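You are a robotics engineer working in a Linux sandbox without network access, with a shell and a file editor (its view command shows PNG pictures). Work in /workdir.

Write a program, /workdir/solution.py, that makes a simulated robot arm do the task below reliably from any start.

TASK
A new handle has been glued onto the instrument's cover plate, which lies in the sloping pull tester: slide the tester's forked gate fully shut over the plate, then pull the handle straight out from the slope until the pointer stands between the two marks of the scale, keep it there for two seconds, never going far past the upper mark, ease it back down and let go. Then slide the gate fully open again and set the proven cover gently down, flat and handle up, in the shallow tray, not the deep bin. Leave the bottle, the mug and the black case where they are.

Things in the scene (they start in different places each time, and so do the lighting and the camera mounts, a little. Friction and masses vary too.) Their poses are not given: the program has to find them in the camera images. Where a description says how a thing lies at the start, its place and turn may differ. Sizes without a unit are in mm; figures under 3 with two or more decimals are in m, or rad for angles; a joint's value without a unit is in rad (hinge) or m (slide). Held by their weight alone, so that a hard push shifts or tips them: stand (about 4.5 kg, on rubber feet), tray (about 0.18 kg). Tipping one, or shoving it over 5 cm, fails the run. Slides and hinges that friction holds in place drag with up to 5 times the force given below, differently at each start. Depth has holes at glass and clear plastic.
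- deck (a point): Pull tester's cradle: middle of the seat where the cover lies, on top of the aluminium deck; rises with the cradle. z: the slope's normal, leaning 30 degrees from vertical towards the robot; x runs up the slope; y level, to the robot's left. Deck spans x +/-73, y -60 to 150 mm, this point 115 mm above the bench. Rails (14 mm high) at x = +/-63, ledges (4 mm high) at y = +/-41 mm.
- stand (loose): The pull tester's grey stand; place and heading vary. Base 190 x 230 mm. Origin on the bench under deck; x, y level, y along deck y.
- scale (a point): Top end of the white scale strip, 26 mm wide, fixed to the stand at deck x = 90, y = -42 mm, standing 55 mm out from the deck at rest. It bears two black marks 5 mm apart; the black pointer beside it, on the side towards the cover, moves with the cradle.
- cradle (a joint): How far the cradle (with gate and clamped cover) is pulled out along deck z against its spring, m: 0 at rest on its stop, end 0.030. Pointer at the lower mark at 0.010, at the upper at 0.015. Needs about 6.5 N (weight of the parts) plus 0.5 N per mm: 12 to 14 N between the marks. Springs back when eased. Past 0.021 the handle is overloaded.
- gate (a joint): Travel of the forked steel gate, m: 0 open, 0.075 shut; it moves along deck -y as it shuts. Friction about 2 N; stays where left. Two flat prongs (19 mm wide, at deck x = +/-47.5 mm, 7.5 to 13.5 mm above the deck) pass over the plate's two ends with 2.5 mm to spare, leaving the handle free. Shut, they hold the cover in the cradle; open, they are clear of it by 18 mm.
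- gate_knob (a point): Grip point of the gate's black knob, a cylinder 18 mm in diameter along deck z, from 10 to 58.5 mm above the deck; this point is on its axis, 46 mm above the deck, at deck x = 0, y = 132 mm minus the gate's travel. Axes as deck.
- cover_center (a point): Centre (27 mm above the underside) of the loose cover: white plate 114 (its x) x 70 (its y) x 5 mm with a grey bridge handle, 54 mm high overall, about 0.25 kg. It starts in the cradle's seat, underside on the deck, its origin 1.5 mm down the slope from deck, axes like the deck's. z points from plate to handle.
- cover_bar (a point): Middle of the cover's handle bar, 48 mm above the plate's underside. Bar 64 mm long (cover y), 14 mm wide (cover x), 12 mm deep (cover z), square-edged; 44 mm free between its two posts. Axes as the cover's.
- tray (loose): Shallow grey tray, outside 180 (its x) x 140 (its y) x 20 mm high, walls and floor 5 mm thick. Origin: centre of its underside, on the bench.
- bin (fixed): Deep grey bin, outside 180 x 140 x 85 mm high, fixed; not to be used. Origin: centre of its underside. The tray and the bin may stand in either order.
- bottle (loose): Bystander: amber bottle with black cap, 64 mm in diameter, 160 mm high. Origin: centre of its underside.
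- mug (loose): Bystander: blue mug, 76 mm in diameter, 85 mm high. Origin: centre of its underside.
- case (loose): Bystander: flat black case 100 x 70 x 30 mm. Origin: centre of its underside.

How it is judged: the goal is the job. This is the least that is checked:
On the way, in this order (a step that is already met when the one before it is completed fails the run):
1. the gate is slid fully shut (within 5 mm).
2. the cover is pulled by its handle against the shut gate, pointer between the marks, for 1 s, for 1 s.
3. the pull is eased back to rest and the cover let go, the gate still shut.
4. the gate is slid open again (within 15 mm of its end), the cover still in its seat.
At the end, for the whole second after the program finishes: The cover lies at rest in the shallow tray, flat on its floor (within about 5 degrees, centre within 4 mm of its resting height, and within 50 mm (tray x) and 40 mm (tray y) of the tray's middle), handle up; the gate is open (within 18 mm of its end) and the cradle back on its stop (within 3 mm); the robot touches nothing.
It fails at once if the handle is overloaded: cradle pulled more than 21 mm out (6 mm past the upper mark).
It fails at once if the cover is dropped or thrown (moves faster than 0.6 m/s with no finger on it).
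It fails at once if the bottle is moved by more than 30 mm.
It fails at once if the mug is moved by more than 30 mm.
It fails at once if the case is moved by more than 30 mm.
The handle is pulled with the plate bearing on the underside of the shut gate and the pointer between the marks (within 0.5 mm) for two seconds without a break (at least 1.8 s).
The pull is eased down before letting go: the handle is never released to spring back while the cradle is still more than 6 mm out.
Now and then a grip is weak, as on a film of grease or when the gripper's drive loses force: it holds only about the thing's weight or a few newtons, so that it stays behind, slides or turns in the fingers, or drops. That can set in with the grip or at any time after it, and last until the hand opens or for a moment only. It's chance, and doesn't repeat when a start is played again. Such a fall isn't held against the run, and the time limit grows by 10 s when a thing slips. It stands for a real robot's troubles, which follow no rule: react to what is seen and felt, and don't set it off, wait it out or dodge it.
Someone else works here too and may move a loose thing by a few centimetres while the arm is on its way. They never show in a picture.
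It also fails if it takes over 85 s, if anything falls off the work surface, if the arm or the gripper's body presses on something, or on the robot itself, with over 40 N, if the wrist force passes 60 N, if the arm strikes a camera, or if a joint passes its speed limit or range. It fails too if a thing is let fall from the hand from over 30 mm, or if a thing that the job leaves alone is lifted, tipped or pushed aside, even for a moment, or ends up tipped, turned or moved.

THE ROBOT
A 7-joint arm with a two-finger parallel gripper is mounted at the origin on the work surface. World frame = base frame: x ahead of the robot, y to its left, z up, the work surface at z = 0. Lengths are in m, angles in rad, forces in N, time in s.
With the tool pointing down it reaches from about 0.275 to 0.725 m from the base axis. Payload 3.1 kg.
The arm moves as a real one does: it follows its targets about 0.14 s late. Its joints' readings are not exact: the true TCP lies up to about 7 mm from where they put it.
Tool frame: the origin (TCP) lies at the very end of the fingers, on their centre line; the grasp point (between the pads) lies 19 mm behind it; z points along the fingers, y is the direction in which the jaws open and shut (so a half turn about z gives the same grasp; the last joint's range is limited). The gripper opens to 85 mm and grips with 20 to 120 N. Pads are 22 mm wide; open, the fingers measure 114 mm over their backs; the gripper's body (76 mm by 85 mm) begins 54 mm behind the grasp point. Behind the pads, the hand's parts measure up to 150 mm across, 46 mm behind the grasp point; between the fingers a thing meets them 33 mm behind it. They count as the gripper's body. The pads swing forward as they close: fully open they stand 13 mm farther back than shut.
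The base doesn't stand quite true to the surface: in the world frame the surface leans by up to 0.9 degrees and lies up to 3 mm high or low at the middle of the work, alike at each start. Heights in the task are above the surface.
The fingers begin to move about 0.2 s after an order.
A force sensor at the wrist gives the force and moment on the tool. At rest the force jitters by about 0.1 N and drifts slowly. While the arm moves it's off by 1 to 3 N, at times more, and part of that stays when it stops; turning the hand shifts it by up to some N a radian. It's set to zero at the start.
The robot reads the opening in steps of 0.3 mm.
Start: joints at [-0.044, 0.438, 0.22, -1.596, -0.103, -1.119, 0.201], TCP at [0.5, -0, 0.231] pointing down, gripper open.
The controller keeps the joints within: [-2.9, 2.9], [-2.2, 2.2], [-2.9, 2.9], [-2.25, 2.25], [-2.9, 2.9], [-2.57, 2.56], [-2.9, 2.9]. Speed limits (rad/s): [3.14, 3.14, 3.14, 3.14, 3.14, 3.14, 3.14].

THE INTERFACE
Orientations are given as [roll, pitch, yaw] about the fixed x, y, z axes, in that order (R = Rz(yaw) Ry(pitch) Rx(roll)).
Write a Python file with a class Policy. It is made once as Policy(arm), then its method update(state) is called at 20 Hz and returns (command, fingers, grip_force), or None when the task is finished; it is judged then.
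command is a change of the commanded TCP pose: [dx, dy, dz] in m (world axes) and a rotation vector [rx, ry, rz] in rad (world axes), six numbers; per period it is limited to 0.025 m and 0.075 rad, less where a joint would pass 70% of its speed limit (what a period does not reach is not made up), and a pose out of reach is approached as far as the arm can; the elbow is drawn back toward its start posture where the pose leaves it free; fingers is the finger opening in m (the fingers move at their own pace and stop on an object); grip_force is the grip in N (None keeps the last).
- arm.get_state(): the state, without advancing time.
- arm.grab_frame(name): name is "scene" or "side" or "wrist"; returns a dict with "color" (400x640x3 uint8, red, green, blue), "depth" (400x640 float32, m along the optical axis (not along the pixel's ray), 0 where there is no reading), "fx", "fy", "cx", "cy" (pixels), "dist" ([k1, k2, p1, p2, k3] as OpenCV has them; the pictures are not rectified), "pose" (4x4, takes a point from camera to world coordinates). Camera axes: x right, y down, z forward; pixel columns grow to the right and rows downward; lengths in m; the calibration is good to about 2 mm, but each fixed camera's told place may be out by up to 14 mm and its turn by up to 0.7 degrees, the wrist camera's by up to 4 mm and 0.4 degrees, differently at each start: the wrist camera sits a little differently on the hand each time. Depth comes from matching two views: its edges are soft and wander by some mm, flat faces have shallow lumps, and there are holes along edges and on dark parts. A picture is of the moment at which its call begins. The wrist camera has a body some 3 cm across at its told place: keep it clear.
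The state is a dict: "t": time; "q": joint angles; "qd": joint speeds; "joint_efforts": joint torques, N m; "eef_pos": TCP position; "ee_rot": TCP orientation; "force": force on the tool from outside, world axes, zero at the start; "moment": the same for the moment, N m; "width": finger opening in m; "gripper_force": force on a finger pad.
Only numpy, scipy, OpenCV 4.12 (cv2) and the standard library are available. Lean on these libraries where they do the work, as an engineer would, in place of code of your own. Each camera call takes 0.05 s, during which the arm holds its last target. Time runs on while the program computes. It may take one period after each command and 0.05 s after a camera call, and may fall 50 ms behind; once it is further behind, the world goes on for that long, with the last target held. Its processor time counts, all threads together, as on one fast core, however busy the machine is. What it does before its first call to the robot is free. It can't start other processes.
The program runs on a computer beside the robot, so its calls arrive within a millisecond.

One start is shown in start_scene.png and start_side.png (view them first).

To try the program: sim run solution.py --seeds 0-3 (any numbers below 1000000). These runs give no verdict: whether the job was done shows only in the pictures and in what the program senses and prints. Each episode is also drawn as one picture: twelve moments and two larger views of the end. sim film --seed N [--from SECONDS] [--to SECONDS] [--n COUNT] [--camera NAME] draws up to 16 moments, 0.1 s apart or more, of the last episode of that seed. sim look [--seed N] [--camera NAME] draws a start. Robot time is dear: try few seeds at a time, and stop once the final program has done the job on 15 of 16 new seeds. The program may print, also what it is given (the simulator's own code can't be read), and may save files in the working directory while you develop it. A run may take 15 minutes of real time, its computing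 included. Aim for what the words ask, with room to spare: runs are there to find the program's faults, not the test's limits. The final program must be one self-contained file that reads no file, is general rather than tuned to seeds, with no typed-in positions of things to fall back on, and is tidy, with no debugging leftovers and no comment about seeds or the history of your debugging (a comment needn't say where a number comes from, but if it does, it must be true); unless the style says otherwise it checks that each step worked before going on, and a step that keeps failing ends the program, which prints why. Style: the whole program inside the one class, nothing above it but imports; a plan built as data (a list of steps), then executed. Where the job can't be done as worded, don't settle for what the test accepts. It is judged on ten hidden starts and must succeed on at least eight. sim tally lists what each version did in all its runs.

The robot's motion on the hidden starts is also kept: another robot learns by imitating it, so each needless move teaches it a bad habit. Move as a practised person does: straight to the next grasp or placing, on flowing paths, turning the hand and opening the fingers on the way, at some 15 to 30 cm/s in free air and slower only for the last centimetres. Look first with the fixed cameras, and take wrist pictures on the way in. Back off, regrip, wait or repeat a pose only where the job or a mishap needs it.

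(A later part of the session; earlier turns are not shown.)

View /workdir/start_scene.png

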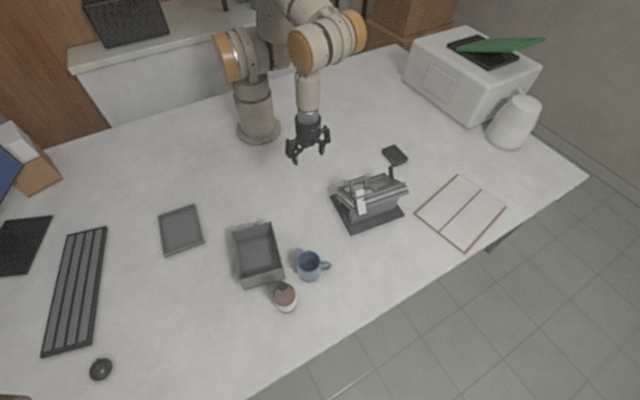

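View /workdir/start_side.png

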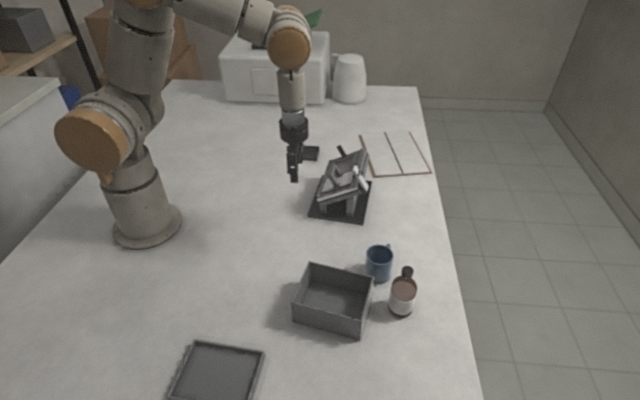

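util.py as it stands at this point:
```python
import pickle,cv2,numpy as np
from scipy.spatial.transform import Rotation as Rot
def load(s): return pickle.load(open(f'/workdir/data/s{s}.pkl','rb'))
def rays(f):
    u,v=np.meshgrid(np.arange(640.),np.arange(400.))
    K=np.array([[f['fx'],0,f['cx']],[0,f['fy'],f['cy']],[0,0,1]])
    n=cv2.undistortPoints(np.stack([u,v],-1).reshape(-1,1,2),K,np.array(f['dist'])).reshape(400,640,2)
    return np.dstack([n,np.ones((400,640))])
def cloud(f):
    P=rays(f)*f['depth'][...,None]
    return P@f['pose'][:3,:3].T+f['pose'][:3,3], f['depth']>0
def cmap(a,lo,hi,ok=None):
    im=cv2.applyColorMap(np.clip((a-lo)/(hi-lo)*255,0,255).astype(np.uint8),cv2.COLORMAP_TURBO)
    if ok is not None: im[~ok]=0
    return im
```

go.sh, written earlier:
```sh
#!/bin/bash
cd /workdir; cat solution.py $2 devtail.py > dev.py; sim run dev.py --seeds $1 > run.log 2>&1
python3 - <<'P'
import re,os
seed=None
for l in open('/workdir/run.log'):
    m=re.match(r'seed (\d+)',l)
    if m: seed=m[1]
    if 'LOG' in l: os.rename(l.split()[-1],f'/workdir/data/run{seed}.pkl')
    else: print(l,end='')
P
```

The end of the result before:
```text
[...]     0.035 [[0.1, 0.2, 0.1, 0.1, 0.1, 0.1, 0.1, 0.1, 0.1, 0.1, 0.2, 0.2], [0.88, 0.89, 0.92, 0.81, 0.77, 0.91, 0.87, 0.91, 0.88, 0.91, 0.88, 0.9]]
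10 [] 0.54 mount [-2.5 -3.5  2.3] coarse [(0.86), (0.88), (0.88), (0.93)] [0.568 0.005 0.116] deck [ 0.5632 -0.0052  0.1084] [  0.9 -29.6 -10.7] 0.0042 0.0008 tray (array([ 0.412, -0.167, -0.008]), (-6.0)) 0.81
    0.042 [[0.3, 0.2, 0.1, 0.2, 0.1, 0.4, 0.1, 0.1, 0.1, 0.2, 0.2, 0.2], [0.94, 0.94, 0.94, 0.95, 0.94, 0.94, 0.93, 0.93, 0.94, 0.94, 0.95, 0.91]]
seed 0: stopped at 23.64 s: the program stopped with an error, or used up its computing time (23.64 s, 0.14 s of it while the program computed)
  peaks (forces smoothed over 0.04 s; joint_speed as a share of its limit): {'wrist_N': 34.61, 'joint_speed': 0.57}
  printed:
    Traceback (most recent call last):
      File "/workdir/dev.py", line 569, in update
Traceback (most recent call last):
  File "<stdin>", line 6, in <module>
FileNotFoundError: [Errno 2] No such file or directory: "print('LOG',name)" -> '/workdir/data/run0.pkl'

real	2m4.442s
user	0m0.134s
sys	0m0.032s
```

```bash
cd /workdir; cat run.log; ls -la data pics | tail -30
```

```text
seed 0: stopped at 23.64 s: the program stopped with an error, or used up its computing time (23.64 s, 0.14 s of it while the program computed)
  peaks (forces smoothed over 0.04 s; joint_speed as a share of its limit): {'wrist_N': 34.61, 'joint_speed': 0.57}
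  printed:
    Traceback (most recent call last):
      File "/workdir/dev.py", line 569, in update
        pickle.dump(dict(L=s.L,F=s.F,E=s.E,mount=s.mount_error,bench=s.bench),open(name,'wb')); print('LOG',name)
        ~~~~~~~~~~~^^^^^^^^^^^^^^^^^^^^^^^^^^^^^^^^^^^^^^^^^^^^^^^^^^^^^^^^^^^^^^^^^^^^^^^^^^^
    OSError: [Errno 27] File too large
      > 0.00 find the tester and the tray
      > 0.24 shut the gate
      > 4.24 pull the handle, hold it and ease it back
    9.5 s, pull the handle, hold it and ease it back: the cradle did not return to its stop
      > 9.54 pull the handle, hold it and ease it back
      > 14.59 open the gate
    17.1 s, open the gate: the gate stands at 4 mm
      > 17.09 open the gate
      > 18.39 lay the cover in the tray
    Done: handle proven, gate open, cover in the tray.
seed 0 drawn, picture: /workdir/pics/film_25_0.png
1 run
-rw-r--r-- 1 agent agent      278 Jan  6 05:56 pose7.pkl
-rw-r--r-- 1 agent agent      278 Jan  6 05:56 pose8.pkl
-rw-r--r-- 1 agent agent      278 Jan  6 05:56 pose9.pkl
-rw-r--r-- 1 agent agent 67108864 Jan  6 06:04 r_1.050837_15470.pkl
-rw-r--r-- 1 agent agent  5377988 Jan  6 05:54 s0.pkl
-rw-r--r-- 1 agent agent  5377988 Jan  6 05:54 s1.pkl
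-rw-r--r-- 1 agent agent  5377988 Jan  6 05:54 s10.pkl
-rw-r--r-- 1 agent agent  5377988 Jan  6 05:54 s2.pkl
-rw-r--r-- 1 agent agent  5377988 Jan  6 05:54 s3.pkl
-rw-r--r-- 1 agent agent  5377988 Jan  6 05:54 s4.pkl
-rw-r--r-- 1 agent agent  5377988 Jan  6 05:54 s5.pkl
-rw-r--r-- 1 agent agent  5377988 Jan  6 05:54 s6.pkl
-rw-r--r-- 1 agent agent  5377988 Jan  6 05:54 s7.pkl
-rw-r--r-- 1 agent agent  5377988 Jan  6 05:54 s8.pkl
-rw-r--r-- 1 agent agent  5377988 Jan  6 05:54 s9.pkl

pics:
total 18468
drwxr-xr-x 2 agent agent    4096 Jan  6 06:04 .
drwxr-xr-x 4 agent agent    4096 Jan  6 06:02 ..
-rw-r--r-- 1 agent agent  851164 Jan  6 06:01 a.png
-rw-r--r-- 1 agent agent  923909 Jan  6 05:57 b.png
-rw-r--r-- 1 agent agent 1708237 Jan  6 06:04 film_25_0.png
-rw-r--r-- 1 agent agent  341891 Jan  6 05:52 look_1.png
-rw-r--r-- 1 agent agent  343713 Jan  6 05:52 look_2.png
-rw-r--r-- 1 agent agent  349811 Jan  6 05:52 look_3.png
-rw-r--r-- 1 agent agent  341991 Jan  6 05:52 look_4.png
-rw-r--r-- 1 agent agent 4917801 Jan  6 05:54 m_scene.png
-rw-r--r-- 1 agent agent 4323304 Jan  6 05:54 m_side.png
-rw-r--r-- 1 agent agent 4781685 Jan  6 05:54 m_wrist.png
```

View /workdir/pics/film_25_0.png

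```bash
cd /workdir; rm data/r_*; python3 - <<'E'
s=open('devtail.py').read()
s=s.replace("pickle.dump(dict(L=s.L,F=s.F,","[pickle.dump(s.F[i:i+25],open(name+'.%03d'%i,'wb')) for i in range(0,len(s.F),25)]; pickle.dump(dict(L=s.L,")
open('devtail.py','w').write(s)
s=open('go.sh').read()
s=s.replace("if 'LOG' in l: os.rename(l.split()[-1],f'/workdir/data/run{seed}.pkl')","""if l.strip().startswith('LOG'):
        n=l.split()[-1];o=f'/workdir/data/run{seed}.pkl'
        for f in glob.glob(o+'*'): os.remove(f)
        for f in glob.glob(n+'*'): os.rename(f,o+f[len(n):])""").replace('import re,os','import re,os,glob')
open('go.sh','w').write(s)
E
df -h /workdir | tail -1; time ./go.sh 1-1
```

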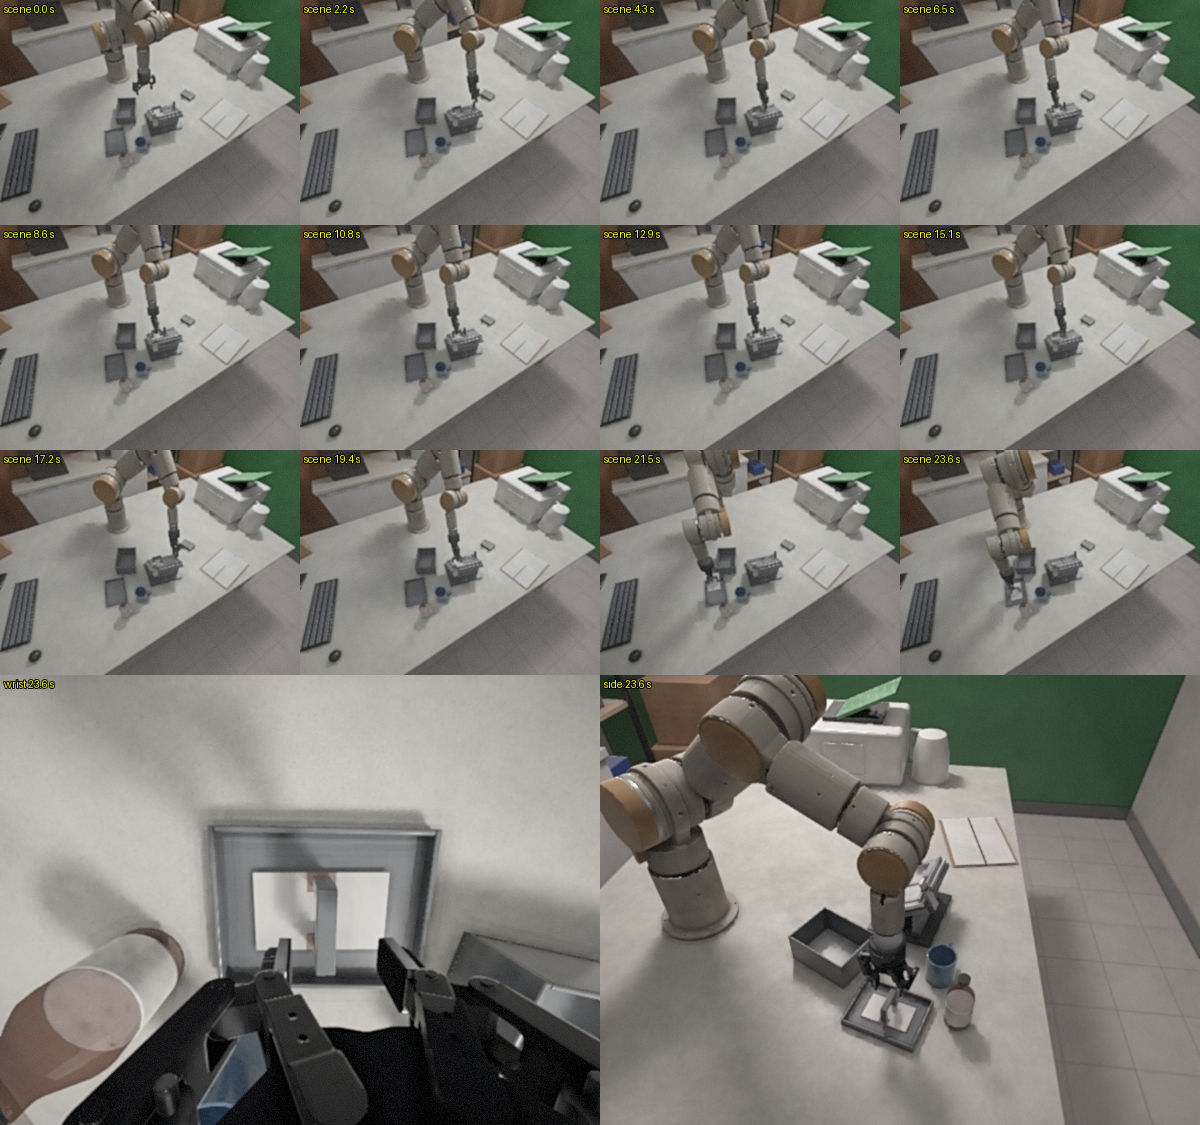

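```text
/dev/vda        252G  1.9G   80G   3% /
seed 1: ran (7.8 s, 0.05 s of it while the program computed)
  peaks (forces smoothed over 0.04 s; joint_speed as a share of its limit): {'wrist_N': 3.08, 'joint_speed': 0.69}
  printed:
      > 0.00 find the tester and the tray
      > 0.15 shut the gate
    3.0 s, shut the gate: the fingers did not close on it
      > 3.05 shut the gate
    4.2 s, shut the gate: the fingers did not close on it
      > 4.15 shut the gate
    5.2 s, shut the gate: the fingers did not close on it
      > 5.25 shut the gate
    6.3 s, shut the gate: the fingers did not close on it
    Stopped: could not shut the gate in 4 attempts (the fingers did not close on it).
seed 1 drawn, picture: /workdir/pics/film_26_1.png
1 run

real	0m26.690s
user	0m0.093s
sys	0m0.030s
```

```bash
cd /workdir; cat > ana.py <<'E'
from util import *
import sys,glob
np.set_printoptions(suppress=True,linewidth=220,precision=1,floatmode='fixed')
def run(s): return pickle.load(open(f'/workdir/data/run{s}.pkl','rb'))
def frames(s): return sum((pickle.load(open(f,'rb')) for f in sorted(glob.glob(f'/workdir/data/run{s}.pkl.*'))),[])
if __name__=='__main__':
    r=run(sys.argv[1]);a,b=map(float,sys.argv[2:4]);st=int(sys.argv[4]) if len(sys.argv)>4 else 1
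    D=min([e for e in r['E'] if e[1]=='deck' and e[2]],key=lambda e:abs(e[0]-min(b,5)))[4];out=[]
    for l in r['L'][::st]:
        if a<=l['t']<=b:
            R=Rot.from_euler('xyz',l['ee_rot']).as_matrix()
            out.append((l['t'],'%.2f cmd%s pos%s rerr%4.1f F%s w%.1f/%.0f g%.0f cpu%.0f'%(l['t'],(l['sent'][1]-D[1])@D[0]*1e3,(l['eef_pos']-D[1])@D[0]*1e3,np.degrees(Rot.from_matrix(R@l['sent'][0].T).magnitude()),l['force']@D[0],l['width']*1e3,l['fingers']*1e3,l['gripper_force'],l['cpu']*1e3)+(' q%s'%l['q'] if len(sys.argv)>5 else '')))
    for e in r['E']:
        if a<=e[0]<=b:
            if e[1]=='deck': out.append((e[0],'     DECK %.2f %s %.2f %s %s travel %.1f lift %.2f'%(e[0],e[2],e[3],(e[4][1]-D[1])@D[0]*1e3,Rot.from_matrix(D[0].T@e[4][0]).as_rotvec(degrees=True),e[5]*1e3,e[6]*1e3)))
            else: out.append((e[0],'     TRAY %.2f %.2f %s'%(e[0],e[3],e[2] and (e[2][1]*1e3,Rot.from_matrix(e[2][0]).as_euler('xyz',degrees=True)))))
    print('\n'.join(o[1] for o in sorted(out)))
E
python3 ana.py 1 0 4.2 1 q
```

View /workdir/pics/film_26_1.png

```text
0.00 cmd[  55.9 -137.0  108.8] pos[  56.5 -140.0  108.5] rerr 0.4 F[0.0 0.0 0.0] w85.3/48 g0 cpu596 q[-0.0  0.4  0.2 -1.6 -0.1 -1.1  0.2]
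     DECK 0.15 True 0.91 [1.8 4.7 0.7] [ 0.3  0.3 -0.3] travel 3.0 lift 0.69
     TRAY 0.15 0.64 (array([582.5, -67.5,  -6.0]), array([0.6, 0.4, 0.0]))
0.25 cmd[  54.1 -127.9  109.4] pos[  56.6 -140.2  108.6] rerr 1.8 F[-0.3 -0.1 -0.4] w85.3/48 g0 cpu2 q[-0.0  0.4  0.2 -1.6 -0.1 -1.1  0.2]
0.30 cmd[  52.7 -120.6  109.9] pos[  56.6 -140.1  108.7] rerr 3.1 F[-0.2  0.1 -0.2] w85.3/48 g0 cpu0 q[-0.0  0.4  0.2 -1.6 -0.1 -1.1  0.2]
0.35 cmd[  51.0 -111.6  110.5] pos[  57.4 -139.7  109.0] rerr 4.2 F[ 0.6 -1.8  0.3] w85.3/48 g0 cpu0 q[-0.0  0.4  0.2 -1.6 -0.1 -1.1  0.2]
0.40 cmd[  48.9 -100.9  111.2] pos[  57.9 -135.2  109.2] rerr 5.6 F[ 1.4 -1.8  0.8] w85.3/48 g0 cpu0 q[-0.0  0.4  0.2 -1.6 -0.1 -1.1  0.2]
0.45 cmd[ 44.2 -76.9 112.6] pos[  56.9 -127.6  109.6] rerr 8.6 F[0.3 0.1 0.5] w79.8/48 g0 cpu44 q[-0.0  0.4  0.2 -1.6 -0.1 -1.1  0.3]
     DECK 0.50 True 0.90 [1.4 4.8 0.7] [ 0.2  0.3 -0.5] travel 3.7 lift 0.41
0.55 cmd[ 41.8 -64.9 113.3] pos[  53.1 -110.7  111.3] rerr10.1 F[0.3 2.5 0.8] w66.2/48 g0 cpu0 q[ 0.0  0.4  0.2 -1.7 -0.1 -1.1  0.3]
0.60 cmd[ 39.6 -53.8 113.9] pos[  52.3 -103.4  111.6] rerr12.4 F[ 1.8 -1.8 -0.1] w59.1/48 g0 cpu0 q[ 0.0  0.4  0.2 -1.7 -0.1 -1.0  0.3]
0.65 cmd[ 37.5 -43.1 114.4] pos[ 50.1 -91.7 111.6] rerr12.8 F[-1.0 -1.8 -2.2] w51.7/48 g0 cpu0 q[ 0.0  0.4  0.2 -1.7 -0.0 -1.0  0.4]
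0.70 cmd[ 35.5 -32.8 114.8] pos[ 48.4 -76.2 112.3] rerr12.9 F[ 0.5  1.4 -2.1] w48.0/48 g0 cpu0 q[ 0.1  0.4  0.2 -1.7 -0.0 -1.0  0.5]
0.75 cmd[ 33.5 -22.7 115.2] pos[ 45.3 -63.7 113.6] rerr12.6 F[-1.1  1.2 -2.6] w48.0/48 g0 cpu0 q[ 0.1  0.3  0.2 -1.8  0.0 -0.9  0.5]
0.80 cmd[ 29.4  -2.9 115.8] pos[ 42.6 -52.7 114.7] rerr13.3 F[-0.8 -0.9  0.7] w48.0/48 g0 cpu59 q[ 0.1  0.3  0.1 -1.8  0.0 -0.9  0.6]
     DECK 0.85 True 0.93 [0.4 4.4 0.4] [ 0.2  0.4 -0.3] travel 3.1 lift 0.39
0.90 cmd[ 27.3   6.8 116.0] pos[ 38.5 -32.3 116.6] rerr11.7 F[-1.3  2.3  0.6] w48.0/48 g0 cpu0 q[ 0.2  0.3  0.1 -1.8  0.1 -0.8  0.7]
0.95 cmd[ 25.3  16.5 116.1] pos[ 37.6 -25.6 116.7] rerr13.1 F[ 1.0 -2.1  0.2] w48.0/48 g0 cpu0 q[ 0.2  0.3  0.1 -1.9  0.1 -0.8  0.7]
1.00 cmd[ 23.3  26.3 116.2] pos[ 36.4 -15.4 116.2] rerr13.6 F[ 0.4 -2.0  1.0] w48.0/48 g0 cpu2 q[ 0.2  0.3  0.1 -1.9  0.1 -0.8  0.8]
1.05 cmd[ 21.3  36.1 116.2] pos[ 35.3  -3.0 116.3] rerr13.3 F[0.6 1.1 2.1] w48.0/48 g0 cpu0 q[ 0.3  0.3  0.1 -1.9  0.1 -0.7  0.9]
1.10 cmd[ 19.3  46.0 116.1] pos[ 32.1   7.6 116.6] rerr12.7 F[-1.9 -0.2  0.6] w48.0/48 g0 cpu0 q[ 0.3  0.2  0.1 -2.0  0.1 -0.7  1.0]
1.15 cmd[ 14.7  66.5 115.4] pos[ 28.8  18.4 117.1] rerr13.1 F[-3.4 -0.0 -0.7] w48.0/48 g0 cpu60 q[ 0.4  0.2  0.0 -2.0  0.1 -0.6  1.1]
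     DECK 1.20 True 0.95 [-0.1  3.6  0.1] [ 0.2  0.2 -0.0] travel 2.3 lift 0.61
1.25 cmd[ 12.2  77.3 114.8] pos[ 24.0  37.2 117.9] rerr11.6 F[-1.3  2.3  0.5] w48.0/48 g0 cpu0 q[ 0.5  0.2 -0.0 -2.0  0.0 -0.6  1.3]
1.30 cmd[  9.8  88.4 113.9] pos[ 22.5  43.1 118.0] rerr13.6 F[ 0.1 -1.1  2.2] w48.0/48 g0 cpu0 q[ 0.5  0.2 -0.0 -2.1  0.0 -0.5  1.3]
1.35 cmd[  7.2 100.2 112.5] pos[ 22.1  50.2 117.6] rerr14.7 F[-1.0 -0.4 -0.3] w48.0/48 g0 cpu0 q[ 0.6  0.2 -0.0 -2.1 -0.0 -0.5  1.4]
1.40 cmd[  4.7 112.3 110.4] pos[ 23.5  58.0 118.4] rerr15.3 F[ 1.5  0.5 -0.1] w48.0/48 g0 cpu2 q[ 0.6  0.2 -0.1 -2.1 -0.0 -0.5  1.5]
1.45 cmd[  2.2 124.0 106.8] pos[ 22.4  64.8 118.3] rerr15.6 F[ 1.2  0.3 -1.1] w48.0/48 g0 cpu1 q[ 0.7  0.2 -0.1 -2.1 -0.1 -0.4  1.6]
1.50 cmd[  0.1 132.2  86.0] pos[ 19.9  72.0 117.4] rerr17.3 F[-0.9 -0.7  0.1] w48.0/48 g0 cpu52 q[ 0.8  0.2 -0.2 -2.1 -0.1 -0.4  1.7]
     DECK 1.55 True 0.96 [-0.5  1.6 -0.2] [ 0.1  0.1 -0.1] travel 2.6 lift 1.01
1.60 cmd[ -0.1 131.7  73.4] pos[ 14.9  89.1 113.7] rerr16.0 F[-3.1  4.0 -1.1] w48.0/48 g0 cpu1 q[ 0.9  0.3 -0.2 -2.1 -0.2 -0.3  1.9]
1.65 cmd[ -0.2 131.4  62.1] pos[ 14.8  95.6 110.6] rerr14.2 F[-1.0  0.6  3.0] w48.0/48 g0 cpu0 q[ 1.0  0.3 -0.3 -2.1 -0.2 -0.3  2.0]
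1.70 cmd[ -0.3 131.3  52.6] pos[ 15.4 103.2 102.1] rerr11.9 F[-0.9  1.3  2.3] w48.0/48 g0 cpu0 q[ 1.0  0.4 -0.3 -2.1 -0.2 -0.2  2.1]
1.75 cmd[ -0.3 131.2  44.8] pos[ 13.6 106.5  89.9] rerr10.4 F[-1.7  2.3 -0.5] w48.0/48 g0 cpu0 q[ 1.1  0.4 -0.4 -2.1 -0.2 -0.2  2.1]
1.80 cmd[ -0.3 131.1  38.7] pos[ 11.3 106.7  77.7] rerr 9.6 F[-0.2  1.7  1.6] w48.0/48 g0 cpu0 q[ 1.1  0.5 -0.4 -2.1 -0.2 -0.1  2.1]
1.85 cmd[ -0.2 130.5  30.3] pos[  8.3 106.6  66.5] rerr 9.2 F[1.2 0.8 0.5] w48.0/48 g0 cpu39 q[ 1.1  0.5 -0.4 -2.1 -0.2 -0.1  2.1]
     DECK 1.90 True 0.97 [-0.3  0.3 -0.1] [ 0.0 -0.0 -0.1] travel 2.7 lift 1.01
1.95 cmd[ -0.1 130.1  27.8] pos[  5.5 104.3  51.2] rerr 8.5 F[ 0.2 -0.2 -2.3] w48.0/48 g0 cpu0 q[ 1.0  0.5 -0.4 -2.1 -0.2 -0.1  2.1]
2.00 cmd[ -0.1 129.9  27.0] pos[  6.0 104.1  46.8] rerr 8.4 F[-1.2  0.1  0.2] w48.0/48 g0 cpu1 q[ 1.0  0.6 -0.4 -2.1 -0.2 -0.1  2.1]
2.05 cmd[ -0.1 129.9  27.0] pos[  7.7 104.4  42.3] rerr 8.2 F[0.6 0.9 0.4] w48.0/0 g0 cpu0 q[ 1.0  0.6 -0.4 -2.1 -0.2 -0.0  2.1]
2.10 cmd[ -0.1 129.9  27.0] pos[  7.5 103.6  37.8] rerr 8.2 F[-0.5  0.3 -0.9] w48.0/0 g0 cpu0 q[ 1.0  0.6 -0.4 -2.1 -0.2 -0.0  2.1]
2.15 cmd[ -0.1 129.9  27.0] pos[  7.1 102.6  35.0] rerr 8.1 F[-0.4  1.0 -0.8] w48.0/0 g0 cpu0 q[ 1.0  0.6 -0.4 -2.1 -0.2 -0.0  2.1]
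2.20 cmd[ -0.1 129.9  27.0] pos[  6.6 101.6  33.5] rerr 8.0 F[-0.8  0.0 -1.2] w48.0/0 g0 cpu0 q[ 1.0  0.6 -0.4 -2.1 -0.1 -0.0  2.1]
2.25 cmd[ -0.1 129.9  27.0] pos[  6.6 101.0  33.0] rerr 8.0 F[-0.2 -0.0 -0.4] w48.0/0 g0 cpu1 q[ 1.0  0.6 -0.4 -2.1 -0.1 -0.0  2.1]
2.30 cmd[ -0.1 129.9  27.0] pos[  6.7 101.0  32.8] rerr 8.0 F[-0.1  0.3 -0.5] w42.2/0 g0 cpu0 q[ 1.0  0.6 -0.4 -2.1 -0.1 -0.0  2.1]
2.35 cmd[ -0.1 129.9  27.0] pos[  7.0 101.1  32.6] rerr 8.0 F[-0.4  0.3 -0.2] w34.8/0 g0 cpu0 q[ 1.0  0.6 -0.4 -2.1 -0.1 -0.0  2.1]
2.40 cmd[ -0.1 129.9  27.0] pos[  7.2 101.3  32.4] rerr 8.0 F[-0.3  0.2  0.3] w27.1/0 g0 cpu0 q[ 1.0  0.6 -0.4 -2.1 -0.1 -0.0  2.1]
2.45 cmd[ -0.1 129.9  27.0] pos[  7.4 101.4  32.2] rerr 8.0 F[-0.4  0.3 -0.1] w19.7/0 g0 cpu0 q[ 1.0  0.6 -0.4 -2.1 -0.1 -0.0  2.1]
2.50 cmd[ -0.1 129.9  27.0] pos[  7.5 101.5  32.0] rerr 8.0 F[-0.4  0.5 -0.1] w12.3/0 g0 cpu0 q[ 1.0  0.6 -0.4 -2.1 -0.1 -0.0  2.1]
2.55 cmd[ -0.1 129.9  27.0] pos[  7.6 101.6  31.9] rerr 7.9 F[-0.5  0.6 -0.1] w4.6/0 g0 cpu0 q[ 1.0  0.6 -0.4 -2.1 -0.1 -0.0  2.1]
2.60 cmd[ -0.1 129.9  27.0] pos[  7.2 101.3  31.7] rerr 8.0 F[-0.7  0.6 -0.1] w0.3/0 g0 cpu0 q[ 1.0  0.6 -0.4 -2.1 -0.1 -0.0  2.1]
2.65 cmd[ -0.1 129.9  27.0] pos[  6.7 100.9  31.6] rerr 8.0 F[-0.4  0.5  0.3] w0.0/48 g0 cpu0 q[ 1.0  0.6 -0.4 -2.1 -0.1 -0.0  2.1]
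2.70 cmd[ -0.1 129.9  27.0] pos[  6.5 100.8  31.5] rerr 8.0 F[-0.6  0.3  0.2] w0.0/48 g0 cpu0 q[ 1.0  0.6 -0.4 -2.1 -0.1 -0.0  2.1]
2.75 cmd[ -0.1 129.9  27.0] pos[  6.3 100.7  31.4] rerr 8.0 F[-0.4  0.2 -0.0] w0.0/48 g0 cpu0 q[ 1.0  0.6 -0.4 -2.1 -0.1 -0.0  2.1]
2.80 cmd[ -0.1 129.9  27.0] pos[  6.2 100.6  31.4] rerr 8.0 F[-0.6  0.4  0.2] w0.0/48 g0 cpu0 q[ 1.0  0.6 -0.4 -2.1 -0.1 -0.0  2.0]
2.85 cmd[ -0.1 129.9  27.0] pos[  6.0 100.5  31.3] rerr 8.0 F[-0.3  0.4 -0.0] w0.0/48 g0 cpu1 q[ 1.0  0.6 -0.4 -2.1 -0.1 -0.0  2.0]
2.90 cmd[ -0.1 129.9  27.0] pos[  5.9 100.5  31.3] rerr 8.0 F[-0.8  0.5 -0.1] w5.9/48 g0 cpu0 q[ 1.0  0.6 -0.4 -2.1 -0.1 -0.0  2.0]
2.95 cmd[ -0.1 129.9  27.0] pos[  5.8 100.4  31.2] rerr 8.0 F[-0.8  0.4 -0.0] w13.2/48 g0 cpu0 q[ 1.0  0.6 -0.4 -2.1 -0.1 -0.0  2.0]
3.00 cmd[ -0.1 129.9  27.0] pos[  5.8 100.4  31.2] rerr 8.0 F[-1.0  0.5  0.4] w20.9/48 g0 cpu0 q[ 1.0  0.6 -0.4 -2.1 -0.1 -0.0  2.0]
3.05 cmd[  0.0 129.7  27.0] pos[  5.7 100.4  31.1] rerr 8.0 F[-0.7  0.3  0.1] w28.3/48 g0 cpu63 q[ 1.0  0.6 -0.4 -2.1 -0.1 -0.0  2.0]
     DECK 3.10 True 0.99 [-0.1  0.5  0.1] [-0.0 -0.0 -0.0] travel 2.7 lift 1.01
3.15 cmd[  0.0 129.7  27.0] pos[  5.6 100.4  31.1] rerr 8.0 F[-0.5  0.4  0.2] w43.1/0 g0 cpu0 q[ 1.0  0.6 -0.4 -2.1 -0.0 -0.0  2.0]
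3.20 cmd[  0.0 129.7  27.0] pos[  5.6 100.5  31.0] rerr 8.0 F[-0.4  0.6 -0.0] w47.7/0 g0 cpu0 q[ 1.0  0.6 -0.4 -2.1 -0.0 -0.0  2.0]
3.25 cmd[  0.0 129.7  27.0] pos[  5.6 100.4  31.0] rerr 8.0 F[-0.4  0.8 -0.5] w48.0/0 g0 cpu0 q[ 1.0  0.6 -0.4 -2.1 -0.0 -0.0  2.0]
3.30 cmd[  0.0 129.7  27.0] pos[ 5.6 99.8 31.0] rerr 8.0 F[-1.0  0.2  0.2] w48.0/0 g0 cpu0 q[ 1.0  0.6 -0.4 -2.1 -0.0 -0.0  2.0]
3.35 cmd[  0.0 129.7  27.0] pos[ 5.8 99.3 31.1] rerr 7.9 F[-1.0 -0.2  0.4] w48.0/0 g0 cpu0 q[ 1.0  0.6 -0.4 -2.1 -0.0 -0.0  2.0]
3.40 cmd[  0.0 129.7  27.0] pos[ 5.9 99.0 31.1] rerr 7.9 F[-0.5  0.3  0.4] w42.2/0 g0 cpu0 q[ 1.0  0.6 -0.4 -2.1 -0.0 -0.0  2.0]
3.45 cmd[  0.0 129.7  27.0] pos[ 6.0 98.8 31.1] rerr 7.9 F[-0.6  0.7  0.3] w34.8/0 g0 cpu0 q[ 1.0  0.6 -0.4 -2.1 -0.0 -0.0  2.0]
3.50 cmd[  0.0 129.7  27.0] pos[ 6.0 98.8 31.2] rerr 7.9 F[-0.6  0.5 -0.1] w27.1/0 g0 cpu0 q[ 1.0  0.6 -0.4 -2.1 -0.0 -0.0  2.0]
3.55 cmd[  0.0 129.7  27.0] pos[ 6.0 99.0 31.2] rerr 7.9 F[-0.3  0.7 -0.3] w19.7/0 g0 cpu0 q[ 1.0  0.6 -0.4 -2.1 -0.0 -0.0  2.0]
3.60 cmd[  0.0 129.7  27.0] pos[ 5.9 99.3 31.3] rerr 7.9 F[-0.5  0.4 -0.4] w12.3/0 g0 cpu0 q[ 1.0  0.6 -0.4 -2.1 -0.0 -0.0  2.0]
3.65 cmd[  0.0 129.7  27.0] pos[ 5.9 99.5 31.3] rerr 8.0 F[-0.7  0.4 -0.3] w4.6/0 g0 cpu0 q[ 1.0  0.6 -0.4 -2.1 -0.0 -0.0  2.0]
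3.70 cmd[  0.0 129.7  27.0] pos[ 5.9 99.6 31.3] rerr 8.0 F[-0.6  0.3 -0.2] w0.3/0 g0 cpu0 q[ 1.0  0.6 -0.4 -2.1 -0.0 -0.0  2.0]
3.75 cmd[  0.0 129.7  27.0] pos[ 5.8 99.7 31.4] rerr 8.0 F[-0.2  0.4 -0.5] w0.0/48 g0 cpu0 q[ 1.0  0.6 -0.4 -2.1 -0.0 -0.0  2.0]
3.80 cmd[  0.0 129.7  27.0] pos[ 5.8 99.8 31.4] rerr 8.0 F[-0.4  0.5 -0.4] w0.0/48 g0 cpu0 q[ 1.0  0.6 -0.4 -2.1  0.0 -0.0  2.0]
3.85 cmd[  0.0 129.7  27.0] pos[ 5.8 99.9 31.4] rerr 8.0 F[-0.5  0.7 -0.3] w0.0/48 g0 cpu1 q[ 1.0  0.6 -0.4 -2.1  0.0 -0.1  2.0]
3.90 cmd[  0.0 129.7  27.0] pos[ 5.8 99.9 31.4] rerr 8.0 F[-0.7  0.7 -0.0] w0.0/48 g0 cpu0 q[ 1.0  0.6 -0.4 -2.1  0.0 -0.1  2.0]
3.95 cmd[  0.0 129.7  27.0] pos[ 5.8 99.9 31.4] rerr 8.0 F[-0.5  0.4 -0.3] w0.0/48 g0 cpu0 q[ 1.0  0.6 -0.4 -2.1  0.0 -0.1  2.0]
4.00 cmd[  0.0 129.7  27.0] pos[ 5.8 99.9 31.4] rerr 8.0 F[-0.5  0.7 -0.1] w5.9/48 g0 cpu0 q[ 1.0  0.6 -0.4 -2.1  0.0 -0.1  2.0]
4.05 cmd[  0.0 129.7  27.0] pos[ 5.8 99.9 31.4] rerr 8.0 F[-0.7  0.7 -0.1] w13.2/48 g0 cpu0 q[ 1.0  0.6 -0.4 -2.1  0.0 -0.1  2.0]
4.10 cmd[  0.0 129.7  27.0] pos[ 5.8 99.9 31.4] rerr 8.0 F[-0.8  0.6 -0.2] w20.9/48 g0 cpu0 q[ 1.0  0.6 -0.4 -2.1  0.0 -0.1  2.0]
4.15 cmd[  0.0 129.8  27.0] pos[ 5.8 99.9 31.4] rerr 8.0 F[-0.5  0.5 -0.2] w28.3/48 g0 cpu59 q[ 1.0  0.6 -0.4 -2.1  0.0 -0.1  1.9]
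     DECK 4.20 True 0.99 [0.0 0.0 0.0] [0.0 0.0 0.0] travel 2.3 lift 1.01
```

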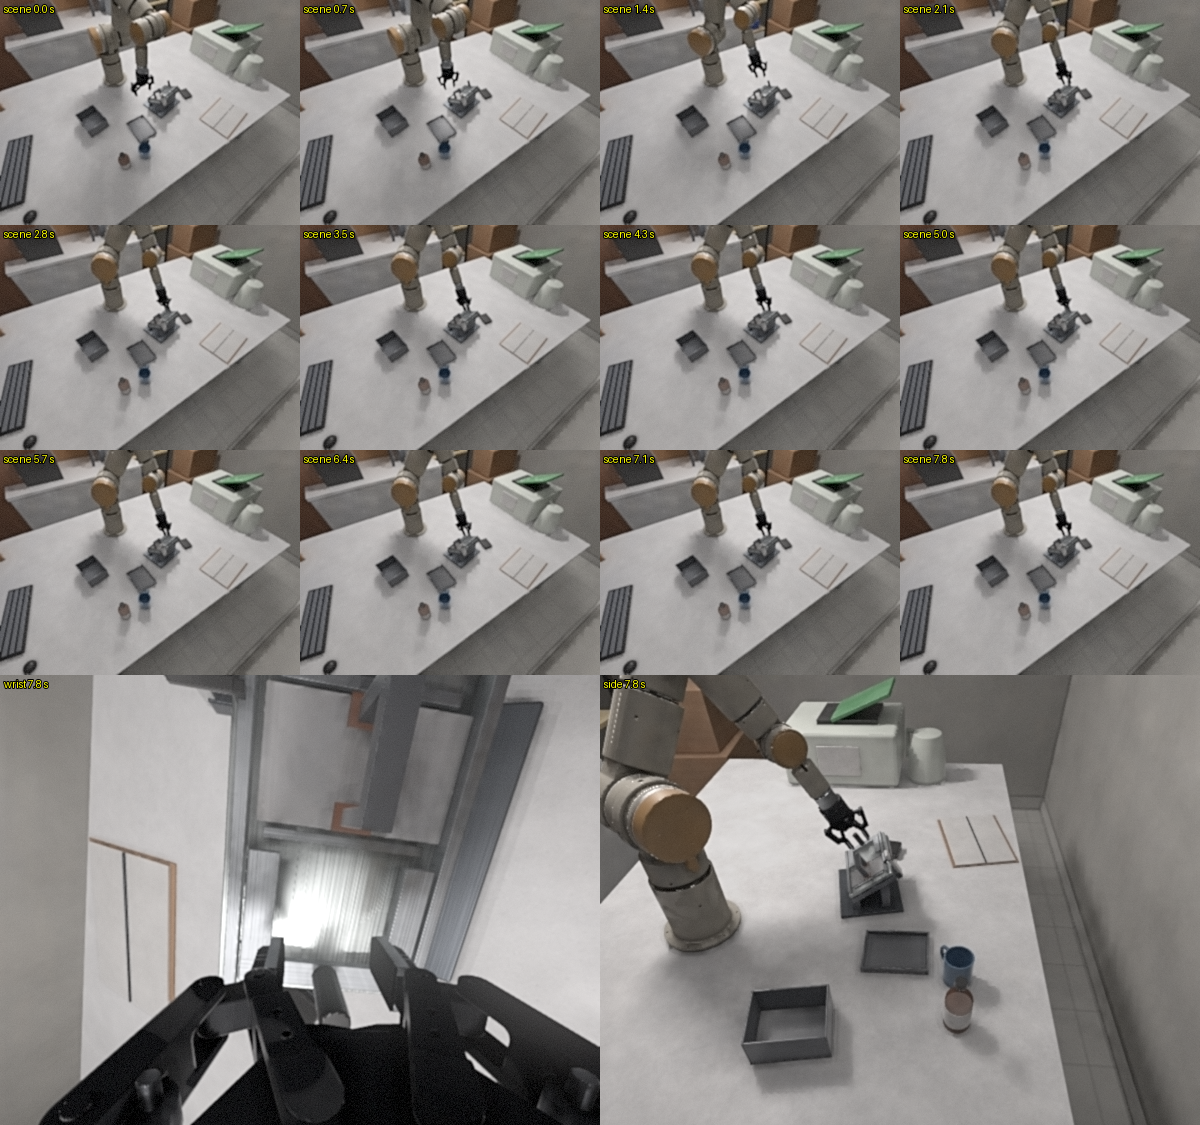

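```bash
cd /workdir; cat > kin.py <<'E'
from ana import *
from scipy.optimize import least_squares
AX=np.array([[0,0,1],[0,1,0],[0,0,1],[0,-1,0],[0,0,1],[0,-1,0],[0,0,1.]])
def fk(q,x,jac=False):
    off=[[0,0,0],[x[5],x[6],x[0]],[0,0,0],[x[4],0,x[1]],[x[7],x[8],0],[0,0,x[2]],[x[9],x[10],0]]
    R=np.eye(3);p=np.zeros(3);A=[];O=[]
    for i in range(7):
        p=p+R@off[i];A.append(R@AX[i]);O.append(p);R=R@Rot.from_rotvec(AX[i]*q[i]).as_matrix()
    p=p+R@[0,0,x[3]];R=R@Rot.from_rotvec([0,0,x[11]]).as_matrix()
    if jac: A=np.array(A);return R,p,np.vstack([np.cross(A,p-np.array(O)).T,A.T])
    return R,p
if __name__=='__main__':
    L=run(1)['L'][:60:2]
    def res(x):
        o=[]
        for l in L:
            R,p=fk(l['q'],x);o+=[p-l['eef_pos'],.3*Rot.from_matrix(R@Rot.from_euler('xyz',l['ee_rot']).as_matrix().T).as_rotvec()]
        return np.concatenate(o)
    r=least_squares(res,[.35,.4,.4,.3,0,0,0,0,0,0,0,3.]);np.set_printoptions(precision=4);print(r.x,abs(r.fun).max());np.save('kin.npy',r.x)
    np.set_printoptions(precision=2)
    for l in run(1)['L'][:42]: print('%.2f'%l['t'],l['q'],l['qd'],np.linalg.svd(fk(l['q'],r.x,1)[2])[1][-2:])
E
python3 kin.py
```

```text
[ 0.3660  0.4167  0.3268  0.3603  0.0000  0.0000  0.1194  0.0000 -0.0993  0.0000 -0.0740  3.1412] 5.681959902581468e-10
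0.00 [-0.04  0.44  0.22 -1.60 -0.10 -1.12  0.20] [-0.00 -0.00 -0.00  0.00 -0.00  0.00  0.00] [0.30 0.19]
0.25 [-0.04  0.44  0.22 -1.60 -0.10 -1.12  0.20] [ 0.00 -0.00  0.00 -0.00  0.00 -0.00 -0.00] [0.30 0.19]
0.30 [-0.04  0.44  0.22 -1.60 -0.10 -1.12  0.20] [ 0.00 -0.01 -0.00 -0.00  0.00 -0.00  0.11] [0.30 0.19]
0.35 [-0.04  0.44  0.22 -1.60 -0.10 -1.12  0.21] [ 0.08 -0.08 -0.05 -0.07  0.07  0.14  0.30] [0.30 0.19]
0.40 [-0.03  0.43  0.22 -1.60 -0.09 -1.11  0.23] [ 0.22 -0.16 -0.08 -0.23  0.18  0.22  0.40] [0.30 0.19]
0.45 [-0.02  0.42  0.21 -1.62 -0.08 -1.09  0.25] [ 0.27 -0.19 -0.10 -0.31  0.22  0.27  0.52] [0.30 0.20]
0.55 [ 0.01  0.40  0.20 -1.65 -0.06 -1.07  0.31] [ 0.28 -0.21 -0.10 -0.29  0.20  0.25  0.49] [0.29 0.20]
0.60 [ 0.02  0.39  0.19 -1.67 -0.05 -1.05  0.34] [ 0.36 -0.21 -0.20 -0.40  0.25  0.47  0.95] [0.29 0.20]
0.65 [ 0.05  0.38  0.18 -1.69 -0.03 -1.02  0.40] [ 0.57 -0.35 -0.22 -0.58  0.41  0.66  1.13] [0.28 0.20]
0.70 [ 0.08  0.36  0.17 -1.72 -0.01 -0.98  0.46] [ 0.59 -0.40 -0.28 -0.65  0.45  0.74  1.23] [0.27 0.20]
0.75 [ 0.10  0.34  0.15 -1.76  0.01 -0.95  0.52] [ 0.56 -0.37 -0.31 -0.64  0.38  0.73  1.23] [0.26 0.21]
0.80 [ 0.13  0.32  0.14 -1.79  0.03 -0.91  0.58] [ 0.58 -0.35 -0.29 -0.60  0.31  0.73  1.24] [0.25 0.21]
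0.90 [ 0.19  0.29  0.11 -1.84  0.05 -0.84  0.69] [ 0.46 -0.24 -0.19 -0.42  0.17  0.49  0.87] [0.23 0.21]
0.95 [ 0.21  0.28  0.10 -1.86  0.06 -0.82  0.75] [ 0.53 -0.18 -0.24 -0.43  0.06  0.66  1.32] [0.23 0.20]
1.00 [ 0.25  0.27  0.09 -1.89  0.06 -0.78  0.82] [ 0.80 -0.26 -0.26 -0.58  0.07  0.86  1.54] [0.23 0.20]
1.05 [ 0.29  0.25  0.08 -1.92  0.06 -0.73  0.90] [ 0.87 -0.28 -0.35 -0.66  0.02  0.95  1.73] [0.22 0.19]
1.10 [ 0.33  0.24  0.06 -1.95  0.06 -0.68  0.99] [ 0.94 -0.24 -0.40 -0.68 -0.00  0.95  1.86] [0.22 0.18]
1.15 [ 0.38  0.23  0.04 -1.99  0.06 -0.64  1.09] [ 1.02 -0.20 -0.42 -0.63 -0.20  0.93  1.95] [0.22 0.16]
1.25 [ 0.48  0.21 -0.01 -2.04  0.03 -0.55  1.26] [ 0.83 -0.08 -0.32 -0.40 -0.29  0.58  1.32] [0.22 0.14]
1.30 [ 0.52  0.21 -0.02 -2.06  0.01 -0.53  1.34] [ 0.79  0.02 -0.37 -0.30 -0.40  0.56  1.61] [0.22 0.14]
1.35 [ 0.57  0.21 -0.04 -2.07 -0.02 -0.50  1.42] [ 1.04  0.01 -0.46 -0.33 -0.58  0.69  1.84] [0.21 0.13]
1.40 [ 0.62  0.22 -0.07 -2.09 -0.05 -0.46  1.52] [ 1.20  0.05 -0.67 -0.34 -0.68  0.74  2.00] [0.21 0.12]
1.45 [ 0.69  0.22 -0.11 -2.11 -0.08 -0.42  1.62] [ 1.35  0.22 -0.80 -0.33 -0.71  0.71  2.10] [0.21 0.11]
1.50 [ 0.76  0.24 -0.15 -2.12 -0.12 -0.39  1.73] [ 1.50  0.33 -0.94 -0.25 -0.71  0.71  2.14] [0.21 0.11]
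1.60 [ 0.91  0.28 -0.25 -2.14 -0.18 -0.32  1.92] [ 1.22  0.46 -0.77 -0.08 -0.40  0.52  1.39] [0.20 0.10]
1.65 [ 0.96  0.31 -0.29 -2.14 -0.19 -0.29  1.99] [ 1.08  0.67 -0.84 -0.04 -0.24  0.90  1.56] [0.20 0.10]
1.70 [ 1.02  0.35 -0.33 -2.14 -0.20 -0.23  2.06] [ 0.94  1.10 -0.79 -0.01 -0.02  1.17  1.22] [0.20 0.11]
1.75 [ 1.05  0.41 -0.36 -2.14 -0.20 -0.18  2.11] [ 0.48  1.06 -0.52 -0.01  0.01  0.95  0.68] [0.19 0.12]
1.80 [ 1.07  0.46 -0.38 -2.14 -0.20 -0.14  2.14] [ 0.06  0.86 -0.15  0.02  0.11  0.72  0.30] [0.19 0.12]
1.85 [ 1.06  0.49 -0.38 -2.14 -0.19 -0.11  2.14] [-0.09  0.65  0.02 -0.01  0.15  0.56  0.08] [0.19 0.13]
1.95 [ 1.05  0.54 -0.38 -2.14 -0.18 -0.07  2.15] [-0.17  0.30  0.06  0.03  0.09  0.25  0.00] [0.19 0.14]
2.00 [ 1.04  0.55 -0.37 -2.14 -0.17 -0.05  2.14] [-0.15  0.21  0.07  0.06  0.09  0.27 -0.11] [0.19 0.14]
2.05 [ 1.03  0.56 -0.37 -2.14 -0.17 -0.04  2.14] [-0.19  0.26  0.09  0.06  0.13  0.25 -0.13] [0.19 0.14]
2.10 [ 1.02  0.58 -0.36 -2.13 -0.16 -0.03  2.13] [-0.13  0.19  0.06  0.04  0.15  0.14 -0.14] [0.19 0.14]
2.15 [ 1.02  0.58 -0.36 -2.13 -0.15 -0.03  2.12] [-0.08  0.11  0.03  0.03  0.14  0.06 -0.14] [0.20 0.15]
2.20 [ 1.01  0.59 -0.36 -2.13 -0.15 -0.02  2.12] [-0.04  0.05  0.01  0.02  0.14  0.02 -0.14] [0.20 0.15]
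2.25 [ 1.01  0.59 -0.36 -2.13 -0.14 -0.02  2.11] [-0.01  0.02 -0.00  0.03  0.13  0.00 -0.13] [0.19 0.15]
2.30 [ 1.01  0.59 -0.36 -2.13 -0.13 -0.02  2.10] [-0.00  0.01  0.00  0.03  0.13 -0.00 -0.13] [0.19 0.15]
2.35 [ 1.01  0.59 -0.36 -2.13 -0.13 -0.02  2.10] [ 0.00  0.01  0.00  0.03  0.13  0.00 -0.12] [0.19 0.15]
2.40 [ 1.01  0.59 -0.36 -2.13 -0.12 -0.02  2.09] [-0.00  0.01 -0.00  0.03  0.12 -0.00 -0.12] [0.19 0.15]
2.45 [ 1.01  0.59 -0.36 -2.12 -0.12 -0.02  2.08] [-0.00  0.01  0.00  0.02  0.12  0.00 -0.12] [0.19 0.15]
2.50 [ 1.01  0.59 -0.36 -2.12 -0.11 -0.02  2.08] [-0.00  0.01  0.00  0.03  0.12  0.00 -0.12] [0.19 0.15]
```

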